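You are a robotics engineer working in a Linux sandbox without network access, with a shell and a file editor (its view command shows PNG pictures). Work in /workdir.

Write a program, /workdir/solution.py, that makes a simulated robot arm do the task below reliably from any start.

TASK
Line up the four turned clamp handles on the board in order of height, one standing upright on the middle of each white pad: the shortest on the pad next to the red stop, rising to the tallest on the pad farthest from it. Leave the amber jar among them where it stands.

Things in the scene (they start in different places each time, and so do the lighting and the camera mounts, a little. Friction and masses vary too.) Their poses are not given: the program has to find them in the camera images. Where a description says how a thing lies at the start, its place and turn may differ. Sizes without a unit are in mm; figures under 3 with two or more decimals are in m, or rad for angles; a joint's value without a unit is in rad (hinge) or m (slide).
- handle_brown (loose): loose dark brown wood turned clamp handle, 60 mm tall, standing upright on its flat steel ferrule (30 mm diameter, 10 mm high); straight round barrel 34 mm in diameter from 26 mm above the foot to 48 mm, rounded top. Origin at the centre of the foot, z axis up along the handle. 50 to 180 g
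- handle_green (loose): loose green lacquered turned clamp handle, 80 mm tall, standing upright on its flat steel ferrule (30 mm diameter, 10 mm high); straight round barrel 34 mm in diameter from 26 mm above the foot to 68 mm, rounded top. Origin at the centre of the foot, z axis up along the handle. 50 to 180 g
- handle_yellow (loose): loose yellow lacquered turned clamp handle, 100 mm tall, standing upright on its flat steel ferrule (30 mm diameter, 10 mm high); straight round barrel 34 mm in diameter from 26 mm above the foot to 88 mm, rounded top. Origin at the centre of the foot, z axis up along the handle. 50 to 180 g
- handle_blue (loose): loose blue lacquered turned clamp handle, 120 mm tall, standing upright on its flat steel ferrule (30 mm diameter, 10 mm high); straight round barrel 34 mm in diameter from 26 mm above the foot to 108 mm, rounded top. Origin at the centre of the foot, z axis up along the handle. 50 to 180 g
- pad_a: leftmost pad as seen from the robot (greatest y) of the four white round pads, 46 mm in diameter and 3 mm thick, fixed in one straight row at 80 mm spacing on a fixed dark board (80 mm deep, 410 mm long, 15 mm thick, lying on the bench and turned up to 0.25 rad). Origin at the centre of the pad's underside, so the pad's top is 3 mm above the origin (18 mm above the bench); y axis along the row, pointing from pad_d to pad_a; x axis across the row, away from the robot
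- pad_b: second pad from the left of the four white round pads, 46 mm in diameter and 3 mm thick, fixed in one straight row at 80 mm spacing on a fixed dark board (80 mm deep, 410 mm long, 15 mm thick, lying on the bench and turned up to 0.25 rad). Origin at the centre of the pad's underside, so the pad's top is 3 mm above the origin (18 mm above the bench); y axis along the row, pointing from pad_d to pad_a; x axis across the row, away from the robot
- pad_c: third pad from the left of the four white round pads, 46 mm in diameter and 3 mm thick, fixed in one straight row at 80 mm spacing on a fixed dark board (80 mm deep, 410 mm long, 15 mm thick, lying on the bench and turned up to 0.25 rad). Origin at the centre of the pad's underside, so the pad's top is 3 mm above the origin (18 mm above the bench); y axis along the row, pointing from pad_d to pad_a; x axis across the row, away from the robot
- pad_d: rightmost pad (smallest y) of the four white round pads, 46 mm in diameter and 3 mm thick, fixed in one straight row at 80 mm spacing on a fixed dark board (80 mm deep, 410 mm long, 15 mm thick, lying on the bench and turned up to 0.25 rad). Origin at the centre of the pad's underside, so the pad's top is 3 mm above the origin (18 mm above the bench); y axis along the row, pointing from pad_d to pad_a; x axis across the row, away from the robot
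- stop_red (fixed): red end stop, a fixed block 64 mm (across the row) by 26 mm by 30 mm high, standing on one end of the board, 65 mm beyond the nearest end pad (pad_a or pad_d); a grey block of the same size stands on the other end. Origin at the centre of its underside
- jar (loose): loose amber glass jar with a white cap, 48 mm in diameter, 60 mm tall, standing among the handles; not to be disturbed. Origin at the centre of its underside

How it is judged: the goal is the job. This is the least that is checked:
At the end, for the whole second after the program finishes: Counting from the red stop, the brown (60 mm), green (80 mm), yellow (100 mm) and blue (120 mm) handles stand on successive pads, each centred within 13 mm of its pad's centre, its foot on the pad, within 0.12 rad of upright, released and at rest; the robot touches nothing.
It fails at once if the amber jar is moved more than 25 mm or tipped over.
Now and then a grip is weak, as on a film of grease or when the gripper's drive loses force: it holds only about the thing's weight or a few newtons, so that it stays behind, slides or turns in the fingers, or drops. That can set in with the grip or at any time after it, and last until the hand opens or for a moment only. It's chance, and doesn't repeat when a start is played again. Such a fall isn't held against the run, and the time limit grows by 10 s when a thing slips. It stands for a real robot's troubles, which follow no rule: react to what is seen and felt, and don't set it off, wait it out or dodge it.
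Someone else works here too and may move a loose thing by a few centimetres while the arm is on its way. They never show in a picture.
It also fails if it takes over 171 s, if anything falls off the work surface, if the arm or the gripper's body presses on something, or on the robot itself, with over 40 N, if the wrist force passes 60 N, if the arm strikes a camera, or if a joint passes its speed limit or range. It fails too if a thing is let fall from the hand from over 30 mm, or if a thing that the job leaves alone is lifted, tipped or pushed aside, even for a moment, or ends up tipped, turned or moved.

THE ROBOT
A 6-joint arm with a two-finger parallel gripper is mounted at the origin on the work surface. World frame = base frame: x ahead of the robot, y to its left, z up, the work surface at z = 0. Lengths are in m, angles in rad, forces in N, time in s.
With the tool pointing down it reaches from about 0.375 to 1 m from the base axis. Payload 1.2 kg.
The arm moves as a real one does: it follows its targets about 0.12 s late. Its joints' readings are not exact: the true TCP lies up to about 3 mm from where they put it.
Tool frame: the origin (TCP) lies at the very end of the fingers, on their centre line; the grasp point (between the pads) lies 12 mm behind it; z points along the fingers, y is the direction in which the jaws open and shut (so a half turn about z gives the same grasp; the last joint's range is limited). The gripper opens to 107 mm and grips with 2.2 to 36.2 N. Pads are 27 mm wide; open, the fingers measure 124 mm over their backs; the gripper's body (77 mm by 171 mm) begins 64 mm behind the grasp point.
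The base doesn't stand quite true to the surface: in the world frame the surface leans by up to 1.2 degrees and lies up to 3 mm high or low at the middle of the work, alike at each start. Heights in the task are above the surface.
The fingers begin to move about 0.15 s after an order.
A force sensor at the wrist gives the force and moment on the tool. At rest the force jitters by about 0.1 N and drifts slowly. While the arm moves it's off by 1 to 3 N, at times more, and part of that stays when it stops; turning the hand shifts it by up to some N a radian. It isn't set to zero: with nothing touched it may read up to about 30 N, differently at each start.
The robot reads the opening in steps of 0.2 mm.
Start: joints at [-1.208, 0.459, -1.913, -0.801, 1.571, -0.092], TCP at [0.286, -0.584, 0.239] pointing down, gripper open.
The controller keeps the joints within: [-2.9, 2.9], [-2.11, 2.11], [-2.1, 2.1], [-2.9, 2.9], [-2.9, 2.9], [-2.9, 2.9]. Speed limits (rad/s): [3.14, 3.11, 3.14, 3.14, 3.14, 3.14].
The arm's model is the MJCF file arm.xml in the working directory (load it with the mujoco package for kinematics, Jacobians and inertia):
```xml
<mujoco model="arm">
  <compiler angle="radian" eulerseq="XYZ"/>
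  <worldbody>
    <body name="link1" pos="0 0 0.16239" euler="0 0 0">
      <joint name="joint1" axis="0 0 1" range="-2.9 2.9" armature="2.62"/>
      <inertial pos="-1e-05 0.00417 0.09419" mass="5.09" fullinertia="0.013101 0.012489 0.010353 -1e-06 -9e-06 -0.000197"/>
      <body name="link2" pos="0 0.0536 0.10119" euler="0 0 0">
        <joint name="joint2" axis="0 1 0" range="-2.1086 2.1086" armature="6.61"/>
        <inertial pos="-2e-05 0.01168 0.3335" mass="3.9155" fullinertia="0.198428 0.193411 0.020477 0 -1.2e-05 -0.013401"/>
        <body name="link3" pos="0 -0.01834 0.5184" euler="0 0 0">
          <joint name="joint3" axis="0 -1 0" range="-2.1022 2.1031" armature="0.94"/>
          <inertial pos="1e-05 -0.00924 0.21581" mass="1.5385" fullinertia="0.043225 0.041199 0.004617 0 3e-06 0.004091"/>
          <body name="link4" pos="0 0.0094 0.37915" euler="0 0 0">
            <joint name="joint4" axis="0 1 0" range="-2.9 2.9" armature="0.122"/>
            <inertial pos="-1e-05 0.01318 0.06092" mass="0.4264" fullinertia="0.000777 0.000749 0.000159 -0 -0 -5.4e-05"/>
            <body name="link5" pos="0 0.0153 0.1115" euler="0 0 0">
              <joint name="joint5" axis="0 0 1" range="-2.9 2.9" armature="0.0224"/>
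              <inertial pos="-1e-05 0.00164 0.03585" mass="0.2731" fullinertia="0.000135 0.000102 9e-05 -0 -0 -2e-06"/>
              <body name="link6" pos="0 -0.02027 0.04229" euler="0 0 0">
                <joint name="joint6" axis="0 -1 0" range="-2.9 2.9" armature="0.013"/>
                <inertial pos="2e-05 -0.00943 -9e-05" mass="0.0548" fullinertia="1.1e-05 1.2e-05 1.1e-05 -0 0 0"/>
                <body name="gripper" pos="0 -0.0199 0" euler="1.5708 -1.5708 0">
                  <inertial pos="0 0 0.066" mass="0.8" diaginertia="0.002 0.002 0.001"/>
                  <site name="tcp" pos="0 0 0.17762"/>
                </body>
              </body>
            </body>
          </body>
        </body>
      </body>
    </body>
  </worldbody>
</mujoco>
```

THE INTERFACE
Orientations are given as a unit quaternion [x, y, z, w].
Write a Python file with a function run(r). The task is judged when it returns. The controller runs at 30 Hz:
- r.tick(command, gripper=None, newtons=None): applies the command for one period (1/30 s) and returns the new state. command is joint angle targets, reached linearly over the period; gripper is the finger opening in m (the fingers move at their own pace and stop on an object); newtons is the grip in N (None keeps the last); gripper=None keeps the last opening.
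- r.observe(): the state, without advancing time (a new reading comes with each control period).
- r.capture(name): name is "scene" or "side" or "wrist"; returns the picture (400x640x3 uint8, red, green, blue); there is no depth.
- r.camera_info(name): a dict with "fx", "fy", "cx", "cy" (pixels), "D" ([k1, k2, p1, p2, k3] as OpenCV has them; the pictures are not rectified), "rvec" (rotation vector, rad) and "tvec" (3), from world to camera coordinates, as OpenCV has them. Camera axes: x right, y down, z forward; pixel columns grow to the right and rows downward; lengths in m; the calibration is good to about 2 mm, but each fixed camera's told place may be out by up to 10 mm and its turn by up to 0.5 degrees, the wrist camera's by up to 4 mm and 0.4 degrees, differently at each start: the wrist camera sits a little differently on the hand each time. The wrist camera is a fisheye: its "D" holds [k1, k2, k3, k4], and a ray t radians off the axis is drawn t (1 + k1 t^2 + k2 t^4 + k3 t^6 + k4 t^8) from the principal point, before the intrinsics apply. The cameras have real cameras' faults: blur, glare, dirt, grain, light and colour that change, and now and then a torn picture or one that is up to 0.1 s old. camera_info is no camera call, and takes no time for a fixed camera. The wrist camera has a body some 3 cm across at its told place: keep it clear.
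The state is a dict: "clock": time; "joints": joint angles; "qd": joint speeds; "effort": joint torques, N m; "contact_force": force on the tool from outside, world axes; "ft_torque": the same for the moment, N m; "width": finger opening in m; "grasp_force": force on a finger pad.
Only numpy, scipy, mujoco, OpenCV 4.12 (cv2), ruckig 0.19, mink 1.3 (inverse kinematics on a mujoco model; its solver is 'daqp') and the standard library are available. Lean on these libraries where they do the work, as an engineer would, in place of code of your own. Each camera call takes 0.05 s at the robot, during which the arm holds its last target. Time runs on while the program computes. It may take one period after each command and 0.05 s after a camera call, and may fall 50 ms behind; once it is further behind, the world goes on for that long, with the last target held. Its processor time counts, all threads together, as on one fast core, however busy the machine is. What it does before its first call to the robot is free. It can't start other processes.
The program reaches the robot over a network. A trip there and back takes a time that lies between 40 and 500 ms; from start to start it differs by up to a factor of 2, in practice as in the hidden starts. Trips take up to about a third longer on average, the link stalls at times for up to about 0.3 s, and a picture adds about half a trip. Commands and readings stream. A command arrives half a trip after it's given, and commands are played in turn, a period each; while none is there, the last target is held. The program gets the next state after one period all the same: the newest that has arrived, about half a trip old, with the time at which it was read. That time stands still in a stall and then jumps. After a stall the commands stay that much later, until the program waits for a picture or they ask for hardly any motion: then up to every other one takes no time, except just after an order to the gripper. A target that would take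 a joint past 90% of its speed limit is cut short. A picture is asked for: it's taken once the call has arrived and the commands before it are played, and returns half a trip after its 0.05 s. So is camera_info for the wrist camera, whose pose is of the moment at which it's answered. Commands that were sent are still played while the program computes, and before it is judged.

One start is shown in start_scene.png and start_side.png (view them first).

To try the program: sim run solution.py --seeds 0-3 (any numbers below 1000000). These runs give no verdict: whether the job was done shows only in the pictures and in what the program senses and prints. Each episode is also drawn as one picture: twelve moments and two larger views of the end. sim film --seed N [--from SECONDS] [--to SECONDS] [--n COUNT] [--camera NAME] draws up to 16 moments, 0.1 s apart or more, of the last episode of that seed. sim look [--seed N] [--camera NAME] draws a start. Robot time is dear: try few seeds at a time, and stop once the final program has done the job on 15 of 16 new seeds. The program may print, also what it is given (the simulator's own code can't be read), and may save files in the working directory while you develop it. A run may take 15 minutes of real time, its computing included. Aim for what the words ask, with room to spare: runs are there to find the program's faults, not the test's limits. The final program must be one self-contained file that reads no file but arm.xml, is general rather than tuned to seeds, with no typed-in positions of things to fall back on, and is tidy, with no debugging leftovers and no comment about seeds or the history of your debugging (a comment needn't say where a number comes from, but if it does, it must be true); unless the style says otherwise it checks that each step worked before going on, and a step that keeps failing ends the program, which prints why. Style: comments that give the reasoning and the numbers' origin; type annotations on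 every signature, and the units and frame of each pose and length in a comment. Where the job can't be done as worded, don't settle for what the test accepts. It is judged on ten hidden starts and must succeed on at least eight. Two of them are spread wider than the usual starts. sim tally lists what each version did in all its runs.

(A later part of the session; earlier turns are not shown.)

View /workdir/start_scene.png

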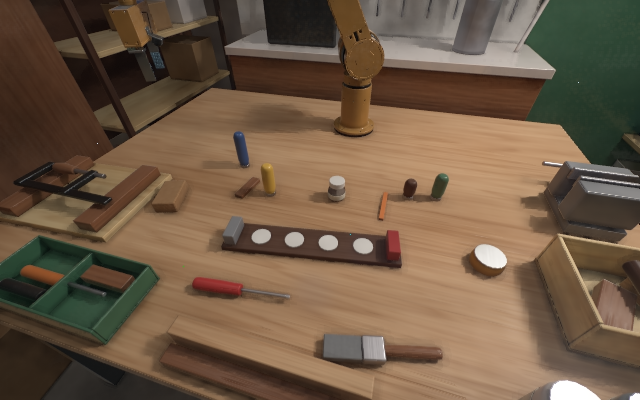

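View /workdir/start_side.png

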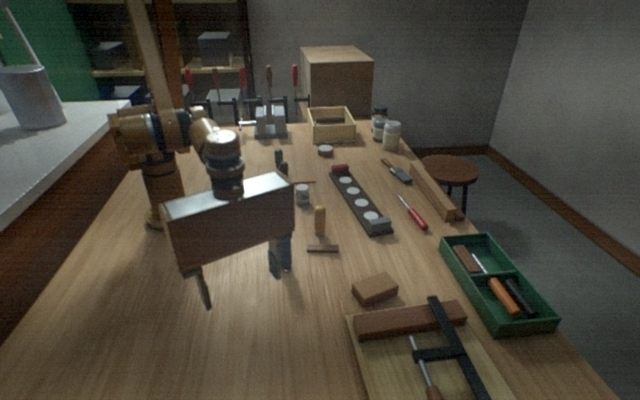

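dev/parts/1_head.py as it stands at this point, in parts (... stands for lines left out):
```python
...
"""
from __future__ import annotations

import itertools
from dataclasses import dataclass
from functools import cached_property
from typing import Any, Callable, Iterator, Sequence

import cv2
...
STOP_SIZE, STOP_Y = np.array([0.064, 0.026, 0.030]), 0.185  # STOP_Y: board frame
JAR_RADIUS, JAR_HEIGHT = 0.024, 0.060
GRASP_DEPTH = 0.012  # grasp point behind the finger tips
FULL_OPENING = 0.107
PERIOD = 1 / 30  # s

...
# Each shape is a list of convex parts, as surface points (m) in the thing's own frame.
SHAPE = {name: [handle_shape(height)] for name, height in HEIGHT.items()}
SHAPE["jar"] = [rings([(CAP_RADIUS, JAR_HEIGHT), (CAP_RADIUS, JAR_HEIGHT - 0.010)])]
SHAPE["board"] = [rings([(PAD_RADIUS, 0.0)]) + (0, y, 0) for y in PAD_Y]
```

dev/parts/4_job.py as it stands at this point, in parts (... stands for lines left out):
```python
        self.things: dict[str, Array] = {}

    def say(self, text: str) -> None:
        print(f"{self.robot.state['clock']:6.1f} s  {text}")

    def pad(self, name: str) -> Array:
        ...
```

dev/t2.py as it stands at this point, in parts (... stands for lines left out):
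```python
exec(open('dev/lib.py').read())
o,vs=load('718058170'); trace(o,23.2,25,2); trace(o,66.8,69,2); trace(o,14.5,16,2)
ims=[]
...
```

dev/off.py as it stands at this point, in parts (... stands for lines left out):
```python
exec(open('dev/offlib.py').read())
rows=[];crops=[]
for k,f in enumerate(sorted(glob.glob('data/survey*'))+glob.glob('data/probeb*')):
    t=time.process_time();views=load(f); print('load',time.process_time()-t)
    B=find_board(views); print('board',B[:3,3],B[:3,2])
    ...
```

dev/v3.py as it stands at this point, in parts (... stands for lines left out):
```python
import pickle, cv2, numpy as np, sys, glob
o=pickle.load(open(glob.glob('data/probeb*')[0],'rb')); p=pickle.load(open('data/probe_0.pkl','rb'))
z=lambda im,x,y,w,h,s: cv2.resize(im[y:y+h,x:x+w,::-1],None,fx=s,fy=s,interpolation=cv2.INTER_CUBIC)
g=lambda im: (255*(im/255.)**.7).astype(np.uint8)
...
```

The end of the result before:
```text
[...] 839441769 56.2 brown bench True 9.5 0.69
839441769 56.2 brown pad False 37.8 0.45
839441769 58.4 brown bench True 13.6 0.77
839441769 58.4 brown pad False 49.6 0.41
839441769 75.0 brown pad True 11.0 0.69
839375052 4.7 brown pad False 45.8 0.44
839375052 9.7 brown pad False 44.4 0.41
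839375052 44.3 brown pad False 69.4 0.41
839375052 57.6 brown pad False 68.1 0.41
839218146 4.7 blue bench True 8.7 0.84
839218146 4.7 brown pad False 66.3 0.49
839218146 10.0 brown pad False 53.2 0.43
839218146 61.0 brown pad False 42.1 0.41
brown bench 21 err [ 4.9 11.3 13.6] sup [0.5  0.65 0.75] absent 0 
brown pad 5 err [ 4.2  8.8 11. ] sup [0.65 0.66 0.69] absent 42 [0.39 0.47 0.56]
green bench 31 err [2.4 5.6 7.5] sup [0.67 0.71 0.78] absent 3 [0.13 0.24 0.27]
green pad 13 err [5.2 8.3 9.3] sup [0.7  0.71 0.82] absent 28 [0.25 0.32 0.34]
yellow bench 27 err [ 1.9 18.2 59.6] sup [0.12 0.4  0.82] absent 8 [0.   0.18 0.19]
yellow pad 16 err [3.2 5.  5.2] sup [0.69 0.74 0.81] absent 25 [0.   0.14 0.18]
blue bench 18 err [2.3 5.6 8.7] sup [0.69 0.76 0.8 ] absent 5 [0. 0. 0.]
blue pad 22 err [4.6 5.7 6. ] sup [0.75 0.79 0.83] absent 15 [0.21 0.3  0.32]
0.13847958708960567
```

View /workdir/pics/m.png

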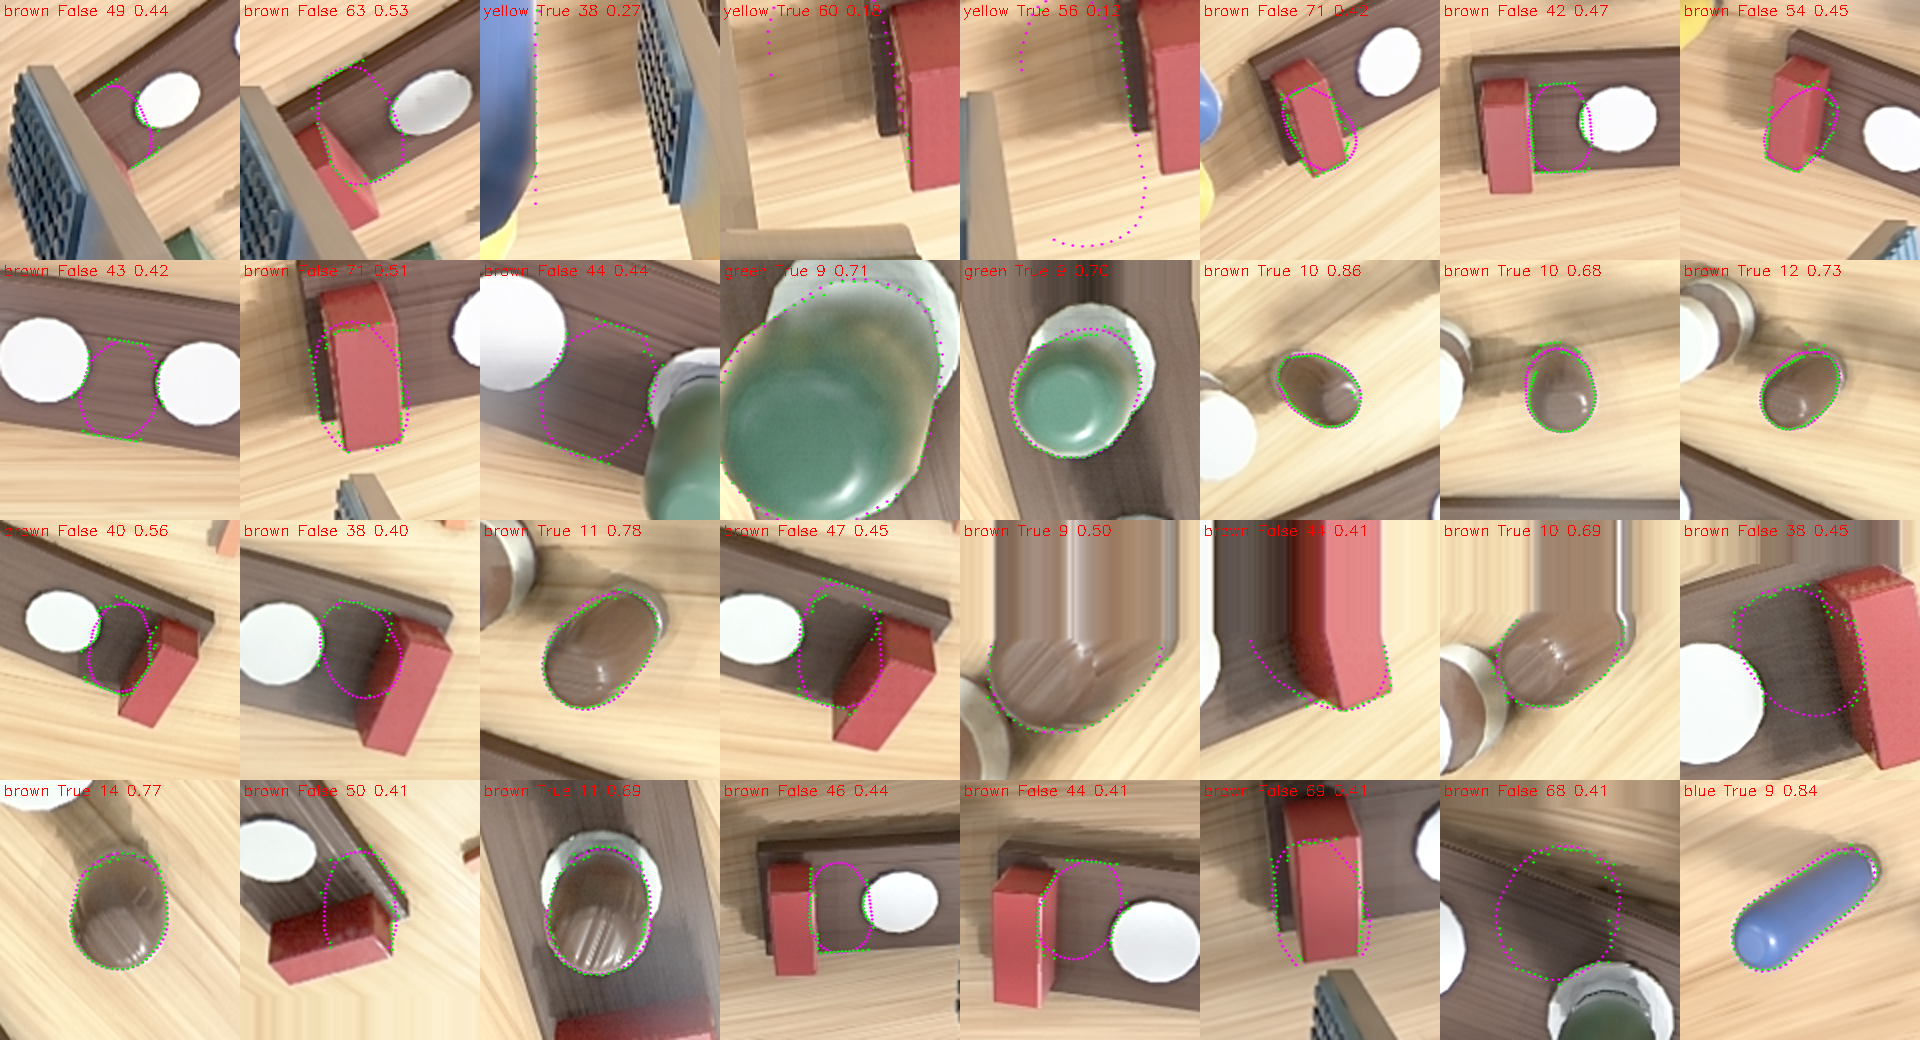

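```bash
cd /workdir; python - <<'E'
s=open('dev/parts/2_vision.py').read()
a=s.index("# How far a guessed"); b=s.index("class View:")
s=s[:a]+'''# How far a guessed pose may be out, along (m) and about (rad) the thing's own x, y and z axes.
# A lying handle's x axis points down. From afar one picture says little about height, so the guess's is kept.
BOARD_SPREAD = (0.010, 0.010, 0.010, 0.010, 0.005, 0.030)
STANDING_SPREAD = (0.010, 0.010, 0.001, 0.005, 0.005, 1e-4)
CLOSE_SPREAD = (0.010, 0.010, 0.003, 0.005, 0.005, 1e-4)  # standing, seen between the open fingers
LYING_SPREAD = (0.002, 0.010, 0.010, 0.150, 0.030, 1e-4)
HELD_SPREAD = (0.0005, 0.002, 0.010, 0.005, 0.010, 1e-4)  # flat jaws fix all but the slide along z
# Least confidence in a handle. In recorded pictures, handles in full view had 0.65 or more and
# the best false matches 0.56. Less will do if the handle is just where it was expected.
SURE, LIKELY = 0.58, 0.40
AREA = ((0.24, 0.88), (-0.54, 0.54))  # world x and y (m) of the part of the bench that is searched


'''+s[b:]
s=s.replace('''    """A fitted pose, and the share (0 to 1) of its visible outline that lies on edges in the pictures."""
    pose: Array
    support: float''','''    """A fitted pose, and how well (0 to 1) the pictures bear it out."""
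    pose: Array
    confidence: float


def most_confident(fits: Iterable[Fit]) -> Fit:
    """The best of the fits; one without any confidence if there are none."""
    return max(fits, key=lambda fit: fit.confidence, default=Fit(np.eye(4), 0.0))''')
s=s.replace(".support",".confidence")
s=s.replace('''it weighs the guess against the edges.
''','''it weighs the guess against the edges.
    The confidence is the share of the visible outline that ends up within 1.5 px of an edge.
''').replace("diff_step=None, ","")
s=s.replace('''    best = max(fits, key=lambda fit: fit.confidence, default=None)
    if best is None or best.confidence < 0.5:''','''    best = most_confident(fits)
    if best.confidence < 0.5:''')
# one plan-view routine for discs and for handle seeds
a=s.index("def plan_view"); b=s.index("def find_board")
s=s[:a]+'''def plan_view(views: Sequence[View], name: str, z: float, kernel: Array) -> tuple[Array, Array]:
    """A colour map laid onto the level z (m), filtered by `kernel` and averaged over the views.

    Returns the world points (m) of the map's cells, and the map.
    """
    points = np.dstack(np.meshgrid(np.arange(*AREA[0], CELL), np.arange(*AREA[1], CELL), z))
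    total, weight = 0.0, 0.0
    for view in views:
        pixels = view.project(points)
        seen = cv2.erode(sample(view.free, pixels), np.ones((7, 7), np.uint8))
        total, weight = total + seen * cv2.filter2D(sample(view.colour(name), pixels), -1, kernel), weight + seen
    return points, total / np.maximum(weight, 1.0)


def ring_kernel(inner: float, outer: float) -> Array:
    """A plan-view filter that averages between two radii (m)."""
    distance = np.hypot(*np.mgrid[-10:11, -10:11]) * CELL
    ring = (distance >= inner) & (distance < outer)
    return ring / ring.sum()


def white_discs(views: Sequence[View], z: float, radius: float) -> Array:
    """Centres (m, world) of the white level discs of this radius (m) at height z (m), clearest first."""
    kernel = ring_kernel(0, radius - 0.003) - ring_kernel(radius + 0.005, radius + 0.016)
    points, score = plan_view(views, "board", z, kernel)
    peaks = (score == cv2.dilate(score, np.ones((11, 11), np.uint8))) & (score > 0.25)
    return points[peaks][np.argsort(-score[peaks])][:12]


'''+s[b:]
s=s.replace("AREA = (","CELL = 0.004  # m, the side of a cell in plan views\nAREA = (")
a=s.index("def find_jar")
s=s[:a]+'''def track_board(view: View, board: Array) -> Array:
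    """The board's pose as this view has it; the given pose if too little of the pads is seen."""
    shifts = ((0, 0, 0), (0.007, 0, 0), (-0.007, 0, 0), (0, 0.007, 0), (0, -0.007, 0))
    best = most_confident(fit_outline([view], "board", pose(shift) @ board, BOARD_SPREAD) for shift in shifts)
    return best.pose if best.confidence > 0.3 and distance(best.pose, board) < 0.02 else board


def over_board(board: Array, points: Array, margin: float = 0.0) -> Array:
    """Whether world points (m) lie over the board, widened by `margin` (m)."""
    return np.all(np.abs(apply(np.linalg.inv(board), points)[..., :2]) < BOARD_SIZE[:2] / 2 + margin, axis=-1)


def surface_height(board: Array, points: Array) -> Array:
    """World z (m) of what is under world points (m): the pads' level over the board, else the bench."""
    return board[2, 3] - PAD_TOP * ~over_board(board, points)


def find_jar(views: Sequence[View], board: Array) -> Array:
    """The jar's pose: the clearest white disc at the height of its cap that is not a pad."""
    for centre in white_discs(views, board[2, 3] - PAD_TOP + JAR_HEIGHT, CAP_RADIUS):
        fit = fit_outline(views, "jar", pose(centre - (0, 0, JAR_HEIGHT)), STANDING_SPREAD)
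        if fit.confidence > 0.3 and not over_board(board, centre, 0.015) and pad_free(views, board, centre):
            return fit.pose
    raise Failure("the jar was not found")


def pad_free(views: Sequence[View], board: Array, point: Array) -> bool:
    """Whether some view sees past the point (m) to the bench, so that it can't be a pad seen there."""
    for view in views:
        ray = point - view.centre
        behind = point + ray * (board[2, 3] - point[2]) / ray[2]
        pixel = view.project(point[None, None])
        if sample(view.free * view.colour("jar"), pixel)[0, 0] > 0.5 and not over_board(board, behind, -0.015):
            return True
    return False


def fit_handle(views: Sequence[View], name: str, guess: Array, spread: Sequence[float]) -> Fit:
    """As `fit_outline`, with a confidence that takes in the handle's colour too."""
    fit = fit_outline(views, name, guess, spread)
    return Fit(fit.pose, float(np.sqrt(fit.confidence * handle_scores(views, name, fit.pose[None])[0])))


def promising(views: Sequence[View], name: str, guesses: Array) -> Iterator[Array]:
    """The best three distinct ones among many guessed poses of a handle, if they look like it at all."""
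    feet, axes = guesses[:, :3, 3], guesses[:, :3, 2]
    scores = handle_scores(views, name, guesses)
    floor = max(0.08, 0.6 * scores.max(initial=0))
    for _ in range(3):
        if scores.max(initial=0) < floor:
            return
        index = int(np.argmax(scores))
        yield guesses[index]
        scores[(np.linalg.norm(feet - feet[index], axis=1) < 0.012) & (axes @ axes[index] > 0.95)] = 0


def fit_lying(views: Sequence[View], name: str, guess: Array) -> Fit:
    """Fit a lying handle both ways round, as its colour alone doesn't tell which end is the foot."""
    turned = guess @ pose((0, 0, FERRULE_TOP + HEIGHT[name]), (np.pi, 0, 0))
    fits = [fit_handle(views, name, start, LYING_SPREAD) for start in (guess, turned)]
    return max(fits, key=lambda fit: fit.confidence + 0.5 * ferrule_edges(views, fit.pose))


def ferrule_edges(views: Sequence[View], frame: Array) -> float:
    """How clearly (0 to 1) edges run along the outline of the ferrule of a handle at this pose."""
    total, weight = 0.0, 1.0
    for view in views:
        points, normals = outline(view, FERRULE, frame)
        pixels = view.project(apply(frame, points))[None]
        seen = sample(view.free, pixels)[0] * (points[:, 2] < 0.7 * FERRULE_TOP)
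        total, weight = total + view.edges_at(pixels[0], normals) @ seen, weight + seen.sum()
    return total / weight


def find_handle(views: Sequence[View], name: str, board: Array, others: Sequence[Array], fallen: bool) -> Fit:
    """Search the bench and the board for a handle. others: poses of things it can't be; fallen: it may be lying."""
    def centres(rise: float) -> Array:
        """World points (m), `rise` (m) above the bench or the pads, around which the handle's colour is seen."""
        found = []
        for level in board[2, 3] - (PAD_TOP, 0)[:1 + fallen] if False else (board[2, 3] - PAD_TOP, board[2, 3])[:1 + fallen]:
            points, score = plan_view(views, name, level + rise, ring_kernel(0, 0.011))
            points = points[score > np.clip(0.55 * score.max(), 0.15, 0.35)]
            found.append(points[np.abs(surface_height(board, points) - level) < 0.001])
        points = np.vstack(found)
        for other in others:
            points = points[np.linalg.norm((points - apply(other, (0, 0, 0.03)))[:, :2], axis=1) > 0.028]
        return points

    middle = (HEIGHT[name] + FERRULE_TOP) / 2
    guesses = upright(centres(middle) - (0, 0, middle))
    fits = [fit_handle(views, name, guess, STANDING_SPREAD) for guess in promising(views, name, guesses)]
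    if fallen:
        headings = np.linspace(0, np.pi, int(np.pi * (middle - 0.02) / 0.006) + 1, endpoint=False)  # ends 6 mm apart
        turns = [pose(turn=(0, 0, heading)) @ pose(turn=(0, np.pi / 2, 0)) @ pose((0, 0, -middle))
                 for heading in headings]
        guesses = (upright(centres(BARREL_RADIUS))[:, None] @ np.array(turns)).reshape(-1, 4, 4)
        fits += [fit_lying(views, name, guess) for guess in promising(views, name, guesses)]
    return most_confident(fits)


def track_handle(view: View, name: str, expected: Array, spread: Sequence[float], reach: float) -> Array | None:
    """A handle's pose, if it is seen standing or lying as expected within `reach` (m) of its expected pose."""
    fit = fit_handle([view], name, expected, spread)
    if fit.confidence < 0.7:
        steps = np.arange(-reach, reach + 0.001, 0.003)
        guesses = upright(np.dstack(np.meshgrid(steps, steps, 0)).reshape(-1, 3)) @ expected
        fit = most_confident([fit] + [fit_handle([view], name, guess, spread)
                                      for guess in promising([view], name, guesses)])
    return fit.pose if fit.confidence > (LIKELY if distance(fit.pose, expected) < 0.012 else SURE) else None


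def track_load(view: View, name: str, load: Array) -> Array | None:
    """The held handle's pose in the tool frame, given what it was; None if it is not seen in the fingers."""
    expected = view.tool @ load
    same = fit_handle([view], name, expected, HELD_SPREAD)
    pivot = apply(np.linalg.inv(load), (0, 0, -GRASP_DEPTH))  # the grasp point, handle frame
    guesses = np.array([expected @ pose(pivot, (0, turn, 0)) @ pose(-pivot - (0, 0, slide))
                        for turn in np.linspace(-0.9, 0.9, 37) for slide in np.arange(-0.01, 0.05, 0.002)])
    moved = most_confident(fit_handle([view], name, guess, HELD_SPREAD) for guess in promising([view], name, guesses))
    # From this camera a slide and a turn look much alike, so a slip must explain the picture clearly better.
    fit = moved if moved.confidence > same.confidence + 0.1 else same
    return np.linalg.inv(view.tool) @ fit.pose if fit.confidence > LIKELY else None

'''
s=s.replace("board[2, 3] - (PAD_TOP, 0)[:1 + fallen] if False else ","")
s=s.replace('''def handle_scores(views: Sequence[View], name: str, guesses: Array) -> tuple[Array, Array]:
    """For many guessed poses of a handle: its colour inside the outline, and a score (both 0 to 1).

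    The score is high where the colour ends at the outline and edges run along it.
    """''','''def handle_scores(views: Sequence[View], name: str, guesses: Array) -> Array:
    """Scores (0 to 1) of many guessed poses of a handle: high where its colour fills an outline of edges."""''')
a=s.index("    totals, weight = np.zeros((2"); b=s.index("def plan_view")
s=s[:a]+'''    middles = feet + axes * (low + high) / 2
    total, weight = np.zeros(len(guesses)), np.zeros(len(guesses))
    for view in views:
        in_picture = np.flatnonzero(np.all(np.abs(view.project(middles) - (320, 200)) < (335, 215), axis=1))
        for start in range(0, len(in_picture), 4000):  # in batches, as cv2.remap takes few rows at a time
            batch = in_picture[start:start + 4000]
            sight = unit(middles[batch] - view.centre)
            across = unit(np.cross(sight, axes[batch]))
            spokes = np.c_[np.cos(angles), np.sin(angles)] @ np.stack([across, np.cross(across, sight)], axis=1)
            centres = feet[batch, None] + heights[:, None] * axes[batch, None]
            rim = view.project(centres + BARREL_RADIUS * spokes)
            outward = rim - view.project(centres)
            inside, around = rim - 0.45 * outward, rim + 0.35 * outward
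            seen, beyond = sample(view.free, inside), sample(view.free, around) * sample(view.free, rim)
            colour = (sample(view.colour(name), inside) * seen).sum(1) / (seen.sum(1) + 1e-3)
            spill = (sample(view.colour(name), around) * beyond).sum(1) / (beyond.sum(1) + 1e-3)
            edge = (view.edges_at(rim, outward) * beyond).sum(1) / (beyond.sum(1) + 1)
            share = seen.mean(1) ** 2
            total[batch] += share * edge * np.sqrt(np.maximum(colour - 0.5 * spill, 0))
            weight[batch] += share
    return total / np.maximum(weight, 0.5)  # a handle that is mostly hidden scores low


'''+s[b:]
s=s.replace("    def edges(self) -> Array:","    def _edges(self) -> Array:").replace('''exact[k - 7])) for k in range(8)])
''','''exact[k - 7])) for k in range(8)])

    def edges_at(self, pixels: Array, normals: Array) -> Array:
        """How clear (0 to 1) an edge with the given normal passes near each of the pixels."""
        direction = np.rint(np.arctan2(normals[..., 1], normals[..., 0]) * 8 / np.pi).astype(int) % 8
        index = np.clip(np.rint(pixels).astype(int), 0, np.array(self.free.shape[::-1]) - 1)
        return self._edges[direction, index[..., 1], index[..., 0]]

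    def shows(self, points: Array) -> bool:
        """Whether all the world points (m) are in the picture and not behind the hand."""
        return bool(sample(self.free, self.project(points[None])).min() > 0.9)
''')
s=s.replace("    distance = np.hypot(*np.mgrid[-10:11, -10:11]) * CELL\n    ring = (distance >= inner) & (distance < outer)","    radius = np.hypot(*np.mgrid[-10:11, -10:11]) * CELL\n    ring = (radius >= inner) & (radius < outer)")
open('dev/parts/2_vision.py','w').write(s)

s=open('dev/parts/1_head.py').read()
s=s.replace("Callable, Iterator","Callable, Iterable, Iterator")
s=s.replace('''def lean(''','''def upright(positions: Array) -> Array:
    """Unturned poses at these positions (m)."""
    poses = np.tile(np.eye(4), (len(positions), 1, 1))
    poses[:, :3, 3] = positions
    return poses


def distance(first: Array, second: Array) -> float:
    """Distance (m) between the origins of two poses."""
    return float(np.linalg.norm(first[:3, 3] - second[:3, 3]))


def angle_between(first: Array, second: Array) -> float:
    """Angle (rad) of the turn from one pose to another."""
    return float(np.arccos(np.clip((np.sum(first[:3, :3] * second[:3, :3]) - 1) / 2, -1, 1)))


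def lean(''')
s=s.replace('''SHAPE["board"] =''','''FERRULE = rings([(FERRULE_RADIUS, 0.0), (FERRULE_RADIUS, FERRULE_TOP)])
SHAPE["board"] =''')
open('dev/parts/1_head.py','w').write(s)

s=open('dev/parts/3_arm.py').read()
s=s.replace("standing_guesses(np.outer((1 - share) ** 2, first) + np.outer(2 * share * (1 - share), control)\n                             + np","upright(np.outer((1 - share) ** 2, first) + np.outer(2 * share * (1 - share), control)\n                    + np")
s=s.replace("(turns[0].inv() * turns[1]).magnitude()","angle_between(start, end)").replace("FAR = 0.05","FAR = 0.06")
s=s.replace('''    # Collision groups. The fingers' and the load's height above the bench is set by each step itself.
    BODY, FINGER, LOAD, WRIST = 1, 2, 4, 8''','''    BODY, FINGER, LOAD, WRIST = 1, 2, 4, 8  # collision groups of the moving parts''')
s=s.replace('''size: Sequence[float], group: int = 0, meets: int = 0) -> None:
            quat''','''size: Sequence[float],
                group: int = 0, meets: int = 0, margin: float = FAR) -> None:
            quat''').replace("margin=FAR if group else 0)","margin=margin if meets else 0)")
a=s.index("        add(world, box, pose((0.5, 0,"); b=s.index("        for end in (-STOP_Y")
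s=s[:a]+'''        for frame, size in ((pose((0.5, 0, board[2, 3] - PAD_TOP - 0.05)), (1, 1, 0.05)),
                            (board @ pose((0, 0, -PAD_THICKNESS - BOARD_SIZE[2] / 2)), BOARD_SIZE / 2)):
            add(world, box, frame, size, meets=self.BODY | self.WRIST)
            add(world, box, frame, size, meets=self.FINGER, margin=0.001)  # fingers are meant to go close to these
'''+s[b:]
s=s.replace('''        hand, left, right, load = floating = [spec.worldbody.add_body(mass=1, inertia=(1, 1, 1), explicitinertial=True)
                                              for _ in range(4)]
        for body in floating:
            body.add_freejoint()
''','''        floating = [spec.worldbody.add_body(mass=1, inertia=(1, 1, 1), explicitinertial=True) for _ in range(4)]
        for body in floating:
            body.add_freejoint()
        hand, left, right, load = floating
''')
s=s.replace('''    def fingers(''','''    def touch_down(self, depth: float) -> bool:
        """Lower the tool slowly, by `depth` (m) at the most, until it feels support; returns whether it did."""
        start = self.tool()
        self.settle()
        unloaded = self.state["contact_force"][2]
        # The arm yields 1 mm to about 4.5 N (measured), and it goes on for 0.3 s after a touch: 14 N at this speed.
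        if self.line(pose((0, 0, -depth)) @ start, 0.010, watch=lambda state: state["contact_force"][2] > unloaded + 3):
            self.settle()
        if self.state["contact_force"][2] < unloaded + 2:
            return False
        self.line(at_height(start, self.kinematics.forward(self.state["joints"])[2, 3] - 0.0005), 0.05)  # ease off
        return True

    def fingers(''')
open('dev/parts/3_arm.py','w').write(s)
E
cat > dev/parts/4_job.py <<'E'

# ======================================== Planning ========================================

TRAVEL_HEIGHT = 0.175  # m, world z of the finger tips: 37 mm above the tallest handle on its pad
# Heights (m) of a carried handle's foot above the bench. The lowest clears the pads and the odds and
# ends that lie about; the next clears the stops and the jar; the last clears everything.
CARRY_HEIGHTS = (0.045, 0.090, 0.165)
RELEASE_OPENING = 0.060  # m: 13 mm to spare on each side of a barrel, and clear of the next pad's handle


@dataclass
class Plan:
    """How to move one handle."""
    grip: Array  # the tool's pose in the handle frame
    pick: Array  # the handle's pose where it is, turned about its own axis to suit the grip
    place: Array  # the handle's pose where it is to stand, turned likewise
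    opening: float  # of the fingers on their way down (m)
    over_pick: Array  # joint angles (rad) with the tool at travel height above the pick
    over_place: Array  # the same above the place


@dataclass
class End:
    """One way for the hand to stand at one end of a move."""
    cost: float
    frame: Array  # the handle's pose
    opening: float  # m
    over: Array | None = None  # joint angles (rad) with the tool at travel height above it


def lies(frame: Array) -> bool:
    """Whether a handle at this pose has fallen over."""
    return lean(frame) > np.pi / 4


def grips(name: str, lying: bool) -> list[tuple[float, Array]]:
    """Ways to hold a handle, as (cost, the tool's pose in the handle frame), cheapest first."""
    def grip(height: float, tilt: float, back: float = 0.0, spin: float = 0.0) -> Array:
        return pose((-back, 0, height)) @ tool_turn(0, tilt) @ pose((0, 0, GRASP_DEPTH), (0, 0, spin))

    middle = (BARREL_START + HEIGHT[name] - CROWN) / 2  # of the barrel
    if not lying:
        # Held above its centre of mass, a handle hangs upright; 34 mm below the top, its top stays in
        # the picture. A tilt of 0.35 rad gives the camera a side view and unfolds the wrist a little.
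        height = max(middle, HEIGHT[name] - 0.034)
        return [(cost, grip(height, tilt)) for cost, tilt in ((0, 0.35), (0.1, 0.2), (0.15, 0.5), (0.3, 0.05))]
    # A quarter turn stands the handle up, so the tool leans by about half of that at either end.
    # The pads' lowest corners reach 13 mm below the axis, or 7 mm where there is no room for that.
    ways = []
    for tilt, reach, spin in itertools.product((0.8, 0.95, 1.1, 1.25), (0.013, 0.007), (0, np.pi)):
        corner = GRASP_DEPTH * np.sin(tilt) + PAD_WIDTH / 2 * np.cos(tilt)
        ways.append((abs(tilt - 0.95) + 250 * (0.013 - reach), grip(middle, tilt, corner - reach, spin)))
    return sorted(ways, key=lambda way: way[0])


def best_end(kinematics: Kinematics, cell: Cell, ends: Iterable[End], grip: Array, wrist: int) -> End | None:
    """The cheapest of the ends that the arm can come straight down to, counting a cost for narrow gaps."""
    load, clear = np.linalg.inv(grip), []
    for end in ends:
        tool = end.frame @ grip
        gap = min(cell.clearance(pose((0, 0, rise)) @ tool, end.opening) for rise in (0, 0.03))
        if gap > 0.004 and cell.clearance(tool, end.opening, load) > -0.004:
            clear.append(End(end.cost + 2 * max(0.0, 1 - gap / 0.02), end.frame, end.opening))
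    for end in sorted(clear, key=lambda end: end.cost):
        tool = end.frame @ grip
        tools = [pose((0, 0, -0.01)) @ tool, at_height(tool, TRAVEL_HEIGHT)]  # 10 mm lower: room to feel for support
        path = kinematics.along(tools, kinematics.seed(tool, wrist), spare=0.02)
        if path is not None and cell.clearance(tool, end.opening, joints=path[0]) > 0.003:
            end.over = path[1]
            return end
    return None


def plan_move(kinematics: Kinematics, cell: Cell, name: str, frame: Array,
              places: Sequence[Array], tool: Array) -> Plan:
    """The cheapest way to take the handle from pose `frame` to one of the places (m, best first).

    tool: the tool's present pose. Keeping its orientation is preferred, as measurements made in
    one orientation are out by up to 15 mm in the opposite one.
    """
    def facing(point: Array, turns: Array, openings: Sequence[float], cost: float = 0.0) -> list[End]:
        bearing = np.arctan2(point[1], point[0])
        return [End(cost + 0.3 * abs(turn) + 6 * (openings[0] - opening), pose(point, (0, 0, bearing + turn)), opening)
                for turn in turns for opening in openings]

    if lies(frame):
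        picks = [End(2 * abs(roll) + 20 * (0.060 - opening), frame @ pose(turn=(0, 0, roll)), opening)
                 for roll in (0, 0.15, -0.15, 0.3, -0.3) for opening in (0.060, 0.050, 0.043)]
        turns, wrists = np.linspace(-3, 3, 21), (FOLDED, STRETCHED)
    else:
        turns, wrists = np.linspace(-1.8, 1.8, 19), (FOLDED,)
        picks = facing(frame[:3, 3], turns, (0.085, 0.060))
    best, least = None, np.inf
    for (extra, grip), wrist in itertools.product(grips(name, lies(frame)), wrists):
        extra += 0.5 * (wrist == STRETCHED)
        if extra - 0.5 > least:
            continue
        ends = [End(end.cost - 0.5 * (angle_between(end.frame @ grip, tool) < 0.1), end.frame, end.opening)
                for end in picks]
        pick = best_end(kinematics, cell, ends, grip, wrist)
        for rank, point in enumerate(places):
            if pick is None or extra + pick.cost + 2 * (rank > 0) > least:
                break
            place = best_end(kinematics, cell, facing(point, turns, (RELEASE_OPENING,), 2 * (rank > 0)), grip, wrist)
            if place is not None and extra + pick.cost + place.cost < least:
                least = extra + pick.cost + place.cost
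                best = Plan(grip, pick.frame, place.frame, pick.opening, pick.over, place.over)
    if best is None:
        raise Failure(f"there is no room for the hand to move the {name} handle")
    return best


def plan_carry(kinematics: Kinematics, cell: Cell, plan: Plan, bench: float) -> Array:
    """Tool poses that carry a standing handle from above the pick to above the place. bench: world z (m).

    Going low and well round other things is preferred to going over them: someone may move
    them meanwhile, and a load should not hang over the jar.
    """
    load, best, least = np.linalg.inv(plan.grip), None, np.inf
    for height in CARRY_HEIGHTS:
        start, end = (at_height(frame, bench + height) @ plan.grip for frame in (plan.pick, plan.place))
        way = end[:3, 3] - start[:3, 3]
        aside = unit(np.cross(way, (0, 0, 1)))
        for offset, share in itertools.product((0, 0.03, -0.03, 0.06, -0.06, 0.09, -0.09), (0.5, 0.35, 0.65)):
            cost = 2 * height + 0.7 * abs(offset) + 0.02 * abs(share - 0.5)
            if cost >= least:
                continue
            tools = between(start, end, start[:3, 3] + share * way + offset * aside)
            gaps = np.array([cell.clearance(tool, 2 * BARREL_RADIUS, load) for tool in tools])
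            cost += 0.08 * np.sum((1 - gaps / FAR) ** 2)
            if cost < least and gaps.min() >= min(0.015, gaps[0], gaps[-1]) \
                    and kinematics.along(tools, plan.over_pick, spare=0.01) is not None:
                best, least = tools, cost
    if best is None:
        raise Failure("there is no clear way to the pad")
    return best


def plan_travel(kinematics: Kinematics, cell: Cell | None, start: Array, end: Array,
                opening: float, load: Array | None) -> list[Array]:
    """Joint angles (rad) to pass through, high above the bench, on the way from `start` to `end` (rad).

    opening: of the fingers (m); load: a held handle's pose in the tool frame.
    """
    def raised(joints: Array) -> Array:
        """The same bearing and wrist configuration, with the tool pointing down from about 0.3 m."""
        return np.array([joints[0], 0.45, -1.7, 2.35, -np.pi / 2, 0] if joints[4] < 0 else
                        [joints[0], 0.45, -1.8, -0.7, np.pi / 2, 0])

    def clear(first: Array, second: Array) -> bool:
        for joints in np.linspace(first, second, 3 + int(np.abs(second - first).max() / 0.06))[1:-1]:
            tool = kinematics.forward(joints)
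            if tool[2, 3] < TRAVEL_HEIGHT - 0.015 or (cell and cell.clearance(tool, opening, load, joints) < 0.012):
                return False
        return True

    for stops in ([end], [raised(start), end], [raised(end), end], [raised(start), raised(end), end]):
        if all(clear(*leg) for leg in itertools.pairwise([start, *stops])):
            return stops
    raise Failure("there is no clear way for the arm")


# ========================================== Job ===========================================

CENTRED = 0.007  # m: a handle seen farther than this from its pad's middle is moved again (13 mm are allowed)
SLIPPED = 0.004  # m: a shift in the fingers beyond this is a slip; a firmly held handle measures within 2 mm
TRIES = 5  # per handle
# Survey viewpoints: bearing (rad), radius and height (m) of the finger tips, tilt (rad). They overlap
# so that nearly all that is in reach is seen twice.
SURVEY = [(bearing, 0.41, 0.29, 0.22) for bearing in (-0.7, -0.23, 0.23, 0.7)] + [(0.0, 0.54, 0.27, 0.33)]


class Job:
    """What is known of the bench, and the steps that put the handles on their pads."""

    def __init__(self, robot: Robot) -> None:
        self.robot, self.kinematics = robot, robot.kinematics
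        self.board: Array | None = None  # pose; y points away from the red stop
        self.things: dict[str, Array] = {}  # poses of the jar and the handles, as last seen
        self.done: set[str] = set()  # handles last seen on the middle of their pads
        self.vacated: list[Array] = []  # places (m) on the bench where a handle has stood

    def say(self, text: str) -> None:
        """Print a line of the log."""
        print(f"{self.robot.state['clock']:6.1f} s  {text}")

    def pad(self, name: str) -> Array:
        """The middle (m) of the top of the handle's own pad."""
        return apply(self.board, (0, PAD_Y[list(HEIGHT).index(name)], 0))

    def cell(self, moved: str | None = None) -> Cell:
        """The clearance model of the bench as last seen, with the handle `moved` as the load."""
        return Cell(self.board, self.things, moved, self.robot.mount[:3, 3], self.robot.cameras)

    # ---- Getting about ----

    def rise(self) -> None:
        """Go straight up to travel height."""
        tool = self.robot.tool()
        if tool[2, 3] < TRAVEL_HEIGHT - 0.001:
            self.robot.line(at_height(tool, TRAVEL_HEIGHT), 0.2)

    def travel(self, joints: Array, name: str | None = None, load: Array | None = None) -> None:
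        """Go to joint angles (rad) high above the bench, empty or with the named handle at `load` (tool frame)."""
        self.rise()
        cell = None if self.board is None else self.cell(name)
        speed, acceleration = (0.5, 1.2) if load is None else (0.3, 0.5)
        for stop in plan_travel(self.kinematics, cell, self.robot.target, joints, self.robot.state["width"], load):
            self.robot.follow(np.linspace(self.robot.target, stop, 8)[1:], speed, acceleration)

    def look_from(self, bearing: float, radius: float, height: float, tilt: float) -> View:
        """A picture looking outward, with the finger tips at this bearing (rad), radius and height (m)."""
        tool = pose((radius * np.cos(bearing), radius * np.sin(bearing), height)) @ tool_turn(bearing, tilt)
        joints = self.kinematics.inverse(tool, self.kinematics.seed(tool, FOLDED))
        if joints is None:
            raise Failure("a viewpoint is out of reach")
        self.travel(joints)
        return self.robot.look()

    # ---- Looking ----

    def survey(self, fallen: bool) -> None:
        """Look over the whole bench and find everything. fallen: handles may have fallen over."""
        self.robot.tick(FULL_OPENING)
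        views = [self.look_from(*viewpoint) for viewpoint in SURVEY]
        if "jar" not in self.things:
            self.board = find_board(views)
            self.things["jar"] = find_jar(views, self.board)
        else:
            self.board = fit_outline(views, "board", self.board, BOARD_SPREAD).pose
        found = {"jar": self.things["jar"]}
        for name in reversed(HEIGHT):  # brown last: it is the hardest to tell, so the others are ruled out first
            fit = fit_handle(views, name, pose(self.pad(name)), STANDING_SPREAD)
            if name not in self.done or fit.confidence < SURE:
                self.done.discard(name)
                fit = most_confident([fit, find_handle(views, name, self.board, list(found.values()), fallen)])
            if fit.confidence < LIKELY:
                raise Failure(f"the {name} handle was not found")
            self.things[name] = found[name] = fit.pose
            self.note_placement(name)
            self.say(f"{name} {'lies' if lies(fit.pose) else 'stands'} at {fit.pose[:3, 3].round(3)} m"
                     f" (confidence {fit.confidence:.2f})")

    def note_placement(self, name: str) -> float:
        """Note whether the handle stands centred on its pad; returns how far (m) its foot is from the middle."""
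        offset = float(np.linalg.norm((self.things[name][:3, 3] - self.pad(name))[:2]))
        if offset < CENTRED and lean(self.things[name]) < 0.06:
            self.done.add(name)
        else:
            self.done.discard(name)
        return offset

    def sight(self, name: str, spread: Sequence[float], reach: float, view: View | None = None) -> View:
        """Update a handle's pose from a picture taken here; a second one makes up for a torn or spoilt first."""
        for _ in range(2):
            view = view or self.robot.look()
            frame = track_handle(view, name, self.things[name], spread, reach)
            if frame is not None:
                self.things[name] = frame
                return view
            view = None
        raise Failure(f"the {name} handle is not where it was last seen")

    def sight_neighbours(self, view: View, name: str) -> None:
        """Update the other loose things that the view shows well, in case they were moved."""
        for other, frame in self.things.items():
            if other == name or not view.shows(apply(frame, [(0, 0, 0.02), (0, 0, HEIGHT.get(other, JAR_HEIGHT))])):
                continue
            if other == "jar":
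                fit = track_jar(view, frame)
            else:
                fit = track_handle(view, other, frame, LYING_SPREAD if lies(frame) else STANDING_SPREAD, 0.045)
            if fit is not None:
                self.things[other] = fit

    def inspect(self, names: Sequence[str]) -> None:
        """Look at these handles' pads and note which are in place. Pad and handle are measured in one picture."""
        x, y, _ = np.mean([self.pad(name) for name in names], axis=0)
        radius = np.hypot(x, y) - 0.02
        view = self.look_from(np.arctan2(y, x), radius, TRAVEL_HEIGHT + 0.015 * (len(names) - 1),
                              np.interp(radius, (0.62, 0.76), (0.35, 0.55)))  # far out, more tilt unfolds the wrist
        self.board = track_board(view, self.board)
        for name in names:
            self.done.discard(name)
            self.things[name] = pose(self.pad(name))
            self.sight(name, STANDING_SPREAD, 0.021, view)
            self.say(f"{name} stands {1000 * self.note_placement(name):.1f} mm from the middle of its pad")

    # ---- Moving one handle ----

    def plan(self, name: str) -> Plan:
        """A plan for the handle as last seen. A fallen one may be stood up on a free spot instead of its pad."""
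        frame, places = self.things[name], [self.pad(name)]
        if lies(frame):
            middle = apply(frame, (0, 0, HEIGHT[name] / 2))
            if not over_board(self.board, middle, BARREL_RADIUS + 0.01):
                places.append(np.r_[middle[:2], surface_height(self.board, middle)])
            places += self.vacated
        return plan_move(self.kinematics, self.cell(name), name, frame, places, self.robot.tool())

    def aim(self, name: str, plan: Plan) -> None:
        """Shift the plan's pick onto the handle as last seen."""
        axis = self.things[name][:3, 2] if lies(plan.pick) else (0, 0, 1)
        plan.pick[:3, :3] = pose(turn=np.cross(plan.pick[:3, 2], axis))[:3, :3] @ plan.pick[:3, :3]
        plan.pick[:3, 3] = self.things[name][:3, 3]

    def approach(self, name: str) -> Plan:
        """Bring the open fingers to just above the handle, looking on the way, as it may have been moved."""
        robot, lying = self.robot, lies(self.things[name])
        for _ in range(4):
            plan = self.plan(name)
            robot.tick(plan.opening)
            self.travel(plan.over_pick)
            grasp = plan.pick @ plan.grip
            top = plan.pick[2, 3] + (BARREL_RADIUS + 0.01 if lying else HEIGHT[name])
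            heights = [top + 0.02] if lying else [TRAVEL_HEIGHT, top + 0.018]
            for height in heights:
                if not robot.line(at_height(plan.pick @ plan.grip, height), 0.15, watch=robot.bump(10)):
                    raise Failure(f"the hand met something above the {name} handle")
                view = self.sight(name, LYING_SPREAD if lying else STANDING_SPREAD, 0.06)
                self.sight_neighbours(view, name)
                self.aim(name, plan)
                if not self.still_good(name, plan, grasp):
                    self.say(f"things around {name} are not as they were; planning anew")
                    break
            else:
                return plan
        raise Failure(f"the {name} handle could not be approached")

    def still_good(self, name: str, plan: Plan, planned: Array) -> bool:
        """Whether the grasp, first planned at tool pose `planned`, has shifted little and is still clear."""
        grasp, cell = plan.pick @ plan.grip, self.cell(name)
        gap = min(cell.clearance(pose((0, 0, rise)) @ grasp, plan.opening) for rise in (0.003, 0.03))
        return distance(grasp, planned) < 0.015 and gap > 0.003

    def grasp(self, name: str, plan: Plan) -> Array:
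        """Close the fingers on the handle; returns its pose in the tool frame."""
        robot, lying = self.robot, lies(plan.pick)
        robot.line(at_height(plan.pick @ plan.grip, robot.tool()[2, 3]), 0.05)
        short = pose((0, 0, 0.008 * lying))  # a lying handle's grasp is close to the bench: feel the last of the way
        if not robot.line(short @ plan.pick @ plan.grip, 0.05 if lying else 0.08, watch=robot.bump(7)):
            raise Failure(f"the fingers met something beside the {name} handle")
        self.sight(name, LYING_SPREAD if lying else CLOSE_SPREAD, 0.03)
        self.aim(name, plan)
        if distance(short @ plan.pick @ plan.grip, robot.tool()) > 0.012:
            raise Failure(f"the {name} handle is not between the fingers")
        robot.line(short @ plan.pick @ plan.grip, 0.05)
        if lying and robot.touch_down(0.010):
            robot.line(pose((0, 0, 0.002)) @ robot.tool(), 0.05)
        robot.settle()
        if abs(robot.fingers(0.0) - 2 * BARREL_RADIUS) > 0.003:
            raise Failure(f"the fingers did not close on the {name} handle's barrel")
        return np.linalg.inv(robot.tool()) @ plan.pick

    def holding(self) -> bool:
        """Whether the fingers are closed on a barrel."""
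        return abs(self.robot.state["width"] - 2 * BARREL_RADIUS) < 0.004

    def load_watch(self) -> Watch:
        """A watch for a carried handle leaving the fingers or striking something."""
        width, bump = self.robot.state["width"], self.robot.bump(10)
        return lambda state: abs(state["width"] - width) > 0.002 or bump(state)

    def check_load(self, name: str, load: Array) -> tuple[View, Array]:
        """A picture, and the held handle's pose (tool frame) in it. If it shows none, the fingers are believed."""
        for _ in range(2):
            view = self.robot.look()
            seen = track_load(view, name, load)
            if seen is not None or not self.holding():
                break
        if not self.holding():
            raise Failure(f"the {name} handle slipped out of the fingers")
        return view, load if seen is None else seen

    def lift(self, name: str, plan: Plan) -> Array:
        """Grasp the handle and lift it 15 mm, gripping again if it doesn't come along; returns it in the tool frame."""
        robot = self.robot
        for _ in range(3):
            load = self.grasp(name, plan)
            start = robot.tool()
            robot.line(pose((0, 0, 0.015)) @ start, 0.08, 0.4, self.load_watch())
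            _, seen = self.check_load(name, load)
            if distance(seen, load) < (3 if lies(plan.pick) else 1) * SLIPPED:
                return seen
            self.say(f"{name} slipped {1000 * distance(seen, load):.0f} mm in the fingers; gripping again")
            robot.line(start, 0.02, watch=robot.bump(4))
            robot.settle()
            robot.fingers(plan.opening)
        raise Failure(f"the {name} handle keeps slipping")

    def carry(self, name: str, plan: Plan, load: Array, route: Array | None) -> None:
        """Take the handle (at `load`, tool frame) along the route, or a fallen one through the air, to its place."""
        robot = self.robot
        if route is None:
            self.travel(plan.over_place, name, load)
            route = [pose((0, 0, 0.03)) @ plan.place @ plan.grip]
        arrived = robot.line(route[0], 0.12, 0.5, self.load_watch())
        if arrived and len(route) > 1:
            path = self.kinematics.along(route, robot.target)
            arrived = path is not None and robot.follow(path, 0.2, 0.4, self.load_watch())
        if not arrived:
            raise Failure(f"the {name} handle slipped or met something on the way")

    def set_down(self, name: str, plan: Plan, load: Array) -> None:
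        """Stand the handle on its place, allowing for how it now sits in the fingers, and let go."""
        robot = self.robot
        view, seen = self.check_load(name, load)
        if distance(seen, load) > SLIPPED:
            self.say(f"{name} shifted {1000 * distance(seen, load):.0f} mm in the fingers on the way")
        place = plan.place[:3, 3]
        if over_board(self.board, place):
            self.board = track_board(view, self.board)
            place = self.pad(name)
        tool = robot.tool()
        # Right a handle that has turned in the fingers, as far as the hand can without nearing its neighbours.
        righting = np.cross((tool @ seen)[:3, 2], (0, 0, 1))
        if np.linalg.norm(righting) > 0.05:
            tool = tool @ pose(turn=tool[:3, :3].T @ righting * min(1.0, 0.3 / np.linalg.norm(righting)))
        tool = pose(place - (tool @ seen)[:3, 3]) @ tool
        # A loose handle gives no feel of support, so the search goes as deep as if it had not slid.
        spare = max(0.0, (tool @ load)[2, 3] - place[2])
        if robot.line(at_height(tool, max(robot.tool()[2, 3], tool[2, 3] + 0.01)), 0.05, watch=robot.bump(6)):
            robot.line(pose((0, 0, 0.005)) @ tool, 0.06, watch=robot.bump(6))
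        if not robot.touch_down(robot.tool()[2, 3] - tool[2, 3] + spare + 0.012):
            self.say(f"no support felt under {name}")
        self.things[name] = pose(place)
        robot.fingers(RELEASE_OPENING)
        self.rise()

    def move(self, name: str) -> None:
        """Move one handle onto its pad, or at least stand it up, and check the result."""
        plan = self.approach(name)
        bench = self.board[2, 3] - PAD_TOP
        route = None if lies(plan.pick) else plan_carry(self.kinematics, self.cell(name), plan, bench)
        load = self.lift(name, plan)
        if route is not None and not over_board(self.board, plan.pick[:3, 3]):
            self.vacated.append(plan.pick[:3, 3].copy())
        self.carry(name, plan, load, route)
        self.set_down(name, plan, load)
        if over_board(self.board, plan.place[:3, 3]):
            self.inspect([name])

    def back_off(self, name: str) -> None:
        """After a failed step: put down whatever is still in the fingers, open them and rise."""
        robot = self.robot
        robot.settle()
        if self.holding():
            tool = robot.tool()
            floor = surface_height(self.board, tool[:3, 3]) + 0.008
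            robot.touch_down(max(0.0, tool[2, 3] - floor))
        if robot.state["width"] < 0.042:
            robot.fingers(RELEASE_OPENING)
        self.rise()

    def next_handle(self) -> str:
        """The handle to move next: fallen ones first, then the tallest, which leaves the hand most room."""
        waiting = sorted(set(HEIGHT) - self.done, key=lambda name: (not lies(self.things[name]), -HEIGHT[name]))
        for name in waiting[:-1]:
            try:
                self.plan(name)
                return name
            except Failure as failure:
                self.say(f"{failure}; leaving it until later")
        return waiting[-1]

    def run(self) -> None:
        """Work until a last look shows all four handles in place; raises Failure if a step keeps failing."""
        tries: Counter[str] = Counter()
        known = False
        while True:
            step = "the survey" if not known else "the last look" if len(self.done) == 4 else self.next_handle()
            tries[step] += 1
            if tries[step] > TRIES + 5 * (step == "the survey"):
                raise Failure(f"{step}: still no success after {tries[step] - 1} tries")
            try:
                if step in HEIGHT:
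                    self.move(step)
                elif not known:
                    self.survey(fallen=tries[step] > 1)
                    known = True
                else:
                    self.inspect(list(HEIGHT))
                    if len(self.done) == 4:
                        return
            except Failure as failure:
                self.say(str(failure))
                self.back_off(step)
                known = False


def run(r: Any) -> None:
    """Do the job with the robot `r`."""
    job = Job(Robot(r, Kinematics()))
    try:
        job.run()
        job.say("finished: all four handles stand on their pads")
    except Failure as failure:
        job.say(f"giving up: {failure}")
E
python - <<'E'
s=open('/workdir/dev/parts/1_head.py').read()
s=s.replace("import itertools\n","import itertools\nfrom collections import Counter\n").replace("FULL_OPENING = 0.107","FULL_OPENING, PAD_WIDTH = 0.107, 0.027  # of the fingers")
open('/workdir/dev/parts/1_head.py','w').write(s)
s=open('/workdir/dev/parts/3_arm.py').read()
s=s.replace('''near: Array) -> Array | None:
        """Joint angles (rad) for each of a series of close tool poses; None if one is out of reach."""''','''near: Array, spare: float = 0.0) -> Array | None:
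        """Joint angles (rad) for a series of close tool poses; None if one comes within `spare` (rad) of a limit."""''').replace("            if near is None:\n","            if near is None or np.any(np.abs(near) > JOINT_LIMIT - spare):\n")
open('/workdir/dev/parts/3_arm.py','w').write(s)
s=open('/workdir/dev/parts/2_vision.py').read()
s=s.replace('''def fit_handle(''','''def track_jar(view: View, jar: Array) -> Array | None:
    """The jar's pose, if its cap is seen within 50 mm of the given pose."""
    fit = fit_outline([view], "jar", jar, STANDING_SPREAD)
    if fit.confidence < 0.6:
        starts = upright(white_discs([view], jar[2, 3] + JAR_HEIGHT, CAP_RADIUS) - (0, 0, JAR_HEIGHT))
        fit = most_confident(fit_outline([view], "jar", start, STANDING_SPREAD)
                             for start in starts if distance(start, jar) < 0.05)
    return fit.pose if fit.confidence >= 0.6 else None


def fit_handle(''')
open('/workdir/dev/parts/2_vision.py','w').write(s)
E
sh dev/build.sh; cat > dev/t4.py <<'E'
exec(open('dev/lib.py').read())
def loadp(f):
    o=[x for x in pickle.load(open(f,'rb')) if x[0]=='wrist'][-4:]; out=[]
    for n,im,ci,s in o:
        T=K.forward(s['joints']); out.append(View(im,ci,np.linalg.inv(T)@np.linalg.inv(pose(ci['tvec'],ci['rvec'])),T,s['width']))
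    return out
sets=[(f,loadp(f)) for f in sorted(glob.glob('data/survey*'))+glob.glob('data/probeb*')]+[(f,list(load(f[9:-4])[1].values())[:5]) for f in sorted(glob.glob('data/run_*'))]
for f,v in sets:
    t=time.process_time(); B=find_board(v); J=find_jar(v,B); o=[J]; out=[]
    for name in reversed(HEIGHT):
        a=find_handle(v,name,B,o,False); o.append(a.pose); out.append(a)
    t1=time.process_time(); o=[J]; s=''
    for name,a in zip(reversed(HEIGHT),out):
        b=find_handle(v,name,B,o,True); o.append(b.pose); s+=f' {a.confidence:.2f}/{b.confidence:.2f}/{distance(a.pose,b.pose)*1e3:.0f}'
    print(f[-13:],J[:2,3],round(fit_outline(v,'jar',J,STANDING_SPREAD).confidence,2),[round(fit_outline([x],'jar',J,STANDING_SPREAD).confidence,1) for x in v],s,round(t1-t,2),round(time.process_time()-t1,2))
E
python dev/t4.py
```

```text
472239263.pkl [ 0.4914 -0.0097] 0.67 [0.6, 0.7, 0.7, 0.7]  0.83/0.83/0 0.78/0.78/0 0.82/0.82/0 0.88/0.88/0 1.08 3.81
521830543.pkl [ 0.4005 -0.0182] 0.46 [0.6, 0.7, 0.8, 0.7]  0.88/0.88/0 0.78/0.78/0 0.77/0.77/0 0.75/0.75/0 1.25 4.26
616291725.pkl [0.4782 0.034 ] 0.68 [0.6, 0.7, 0.7, 0.7]  0.89/0.89/0 0.84/0.84/0 0.80/0.80/0 0.87/0.87/0 1.48 4.2
056639151.pkl [0.4217 0.0197] 0.73 [0.7, 0.8, 1.0, 0.9]  0.79/0.79/0 0.78/0.78/0 0.72/0.72/0 0.74/0.74/0 1.73 4.16
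758476611.pkl [ 0.4528 -0.0403] 0.6 [0.7, 0.7, 0.7, 0.9]  0.84/0.84/0 0.81/0.81/0 0.76/0.76/0 0.73/0.72/0 1.36 4.03
058706255.pkl [ 0.4077 -0.0057] 0.54 [0.6, 0.7, 0.8, 0.7]  0.87/0.87/0 0.75/0.75/0 0.64/0.66/556 0.68/0.68/0 1.74 3.81
201342471.pkl [ 0.4588 -0.0235] 0.59 [0.7, 0.8, 0.7, 0.7]  0.67/0.67/0 0.70/0.70/0 0.65/0.65/0 0.57/0.57/317 1.43 4.33
718058170.pkl [0.4105 0.0026] 0.72 [0.6, 0.7, 0.9, 0.7, 0.0]  0.86/0.86/0 0.75/0.75/0 0.74/0.74/0 0.73/0.73/0 1.72 4.99
839218146.pkl [ 0.4367 -0.0237] 0.48 [0.6, 0.7, 0.8, 0.8, 0.0]  0.78/0.78/0 0.74/0.74/0 0.68/0.68/0 0.78/0.78/0 1.81 5.26
839218177.pkl [0.4104 0.0193] 0.72 [0.7, 0.7, 0.9, 0.7, 0.0]  0.82/0.82/0 0.68/0.68/0 0.70/0.70/0 0.84/0.84/0 1.92 5.32
839375052.pkl [0.4844 0.0347] 0.63 [0.8, 0.6, 0.7, 0.7, 1.0]  0.78/0.78/0 0.84/0.84/0 0.79/0.79/0 0.81/0.81/0 1.91 5.32
839441769.pkl [ 0.4185 -0.1259] 0.57 [0.7, 0.9, 0.8, 0.0, 0.0]  0.88/0.88/0 0.66/0.66/0 0.65/0.65/0 0.58/0.58/0 1.83 5.58
```

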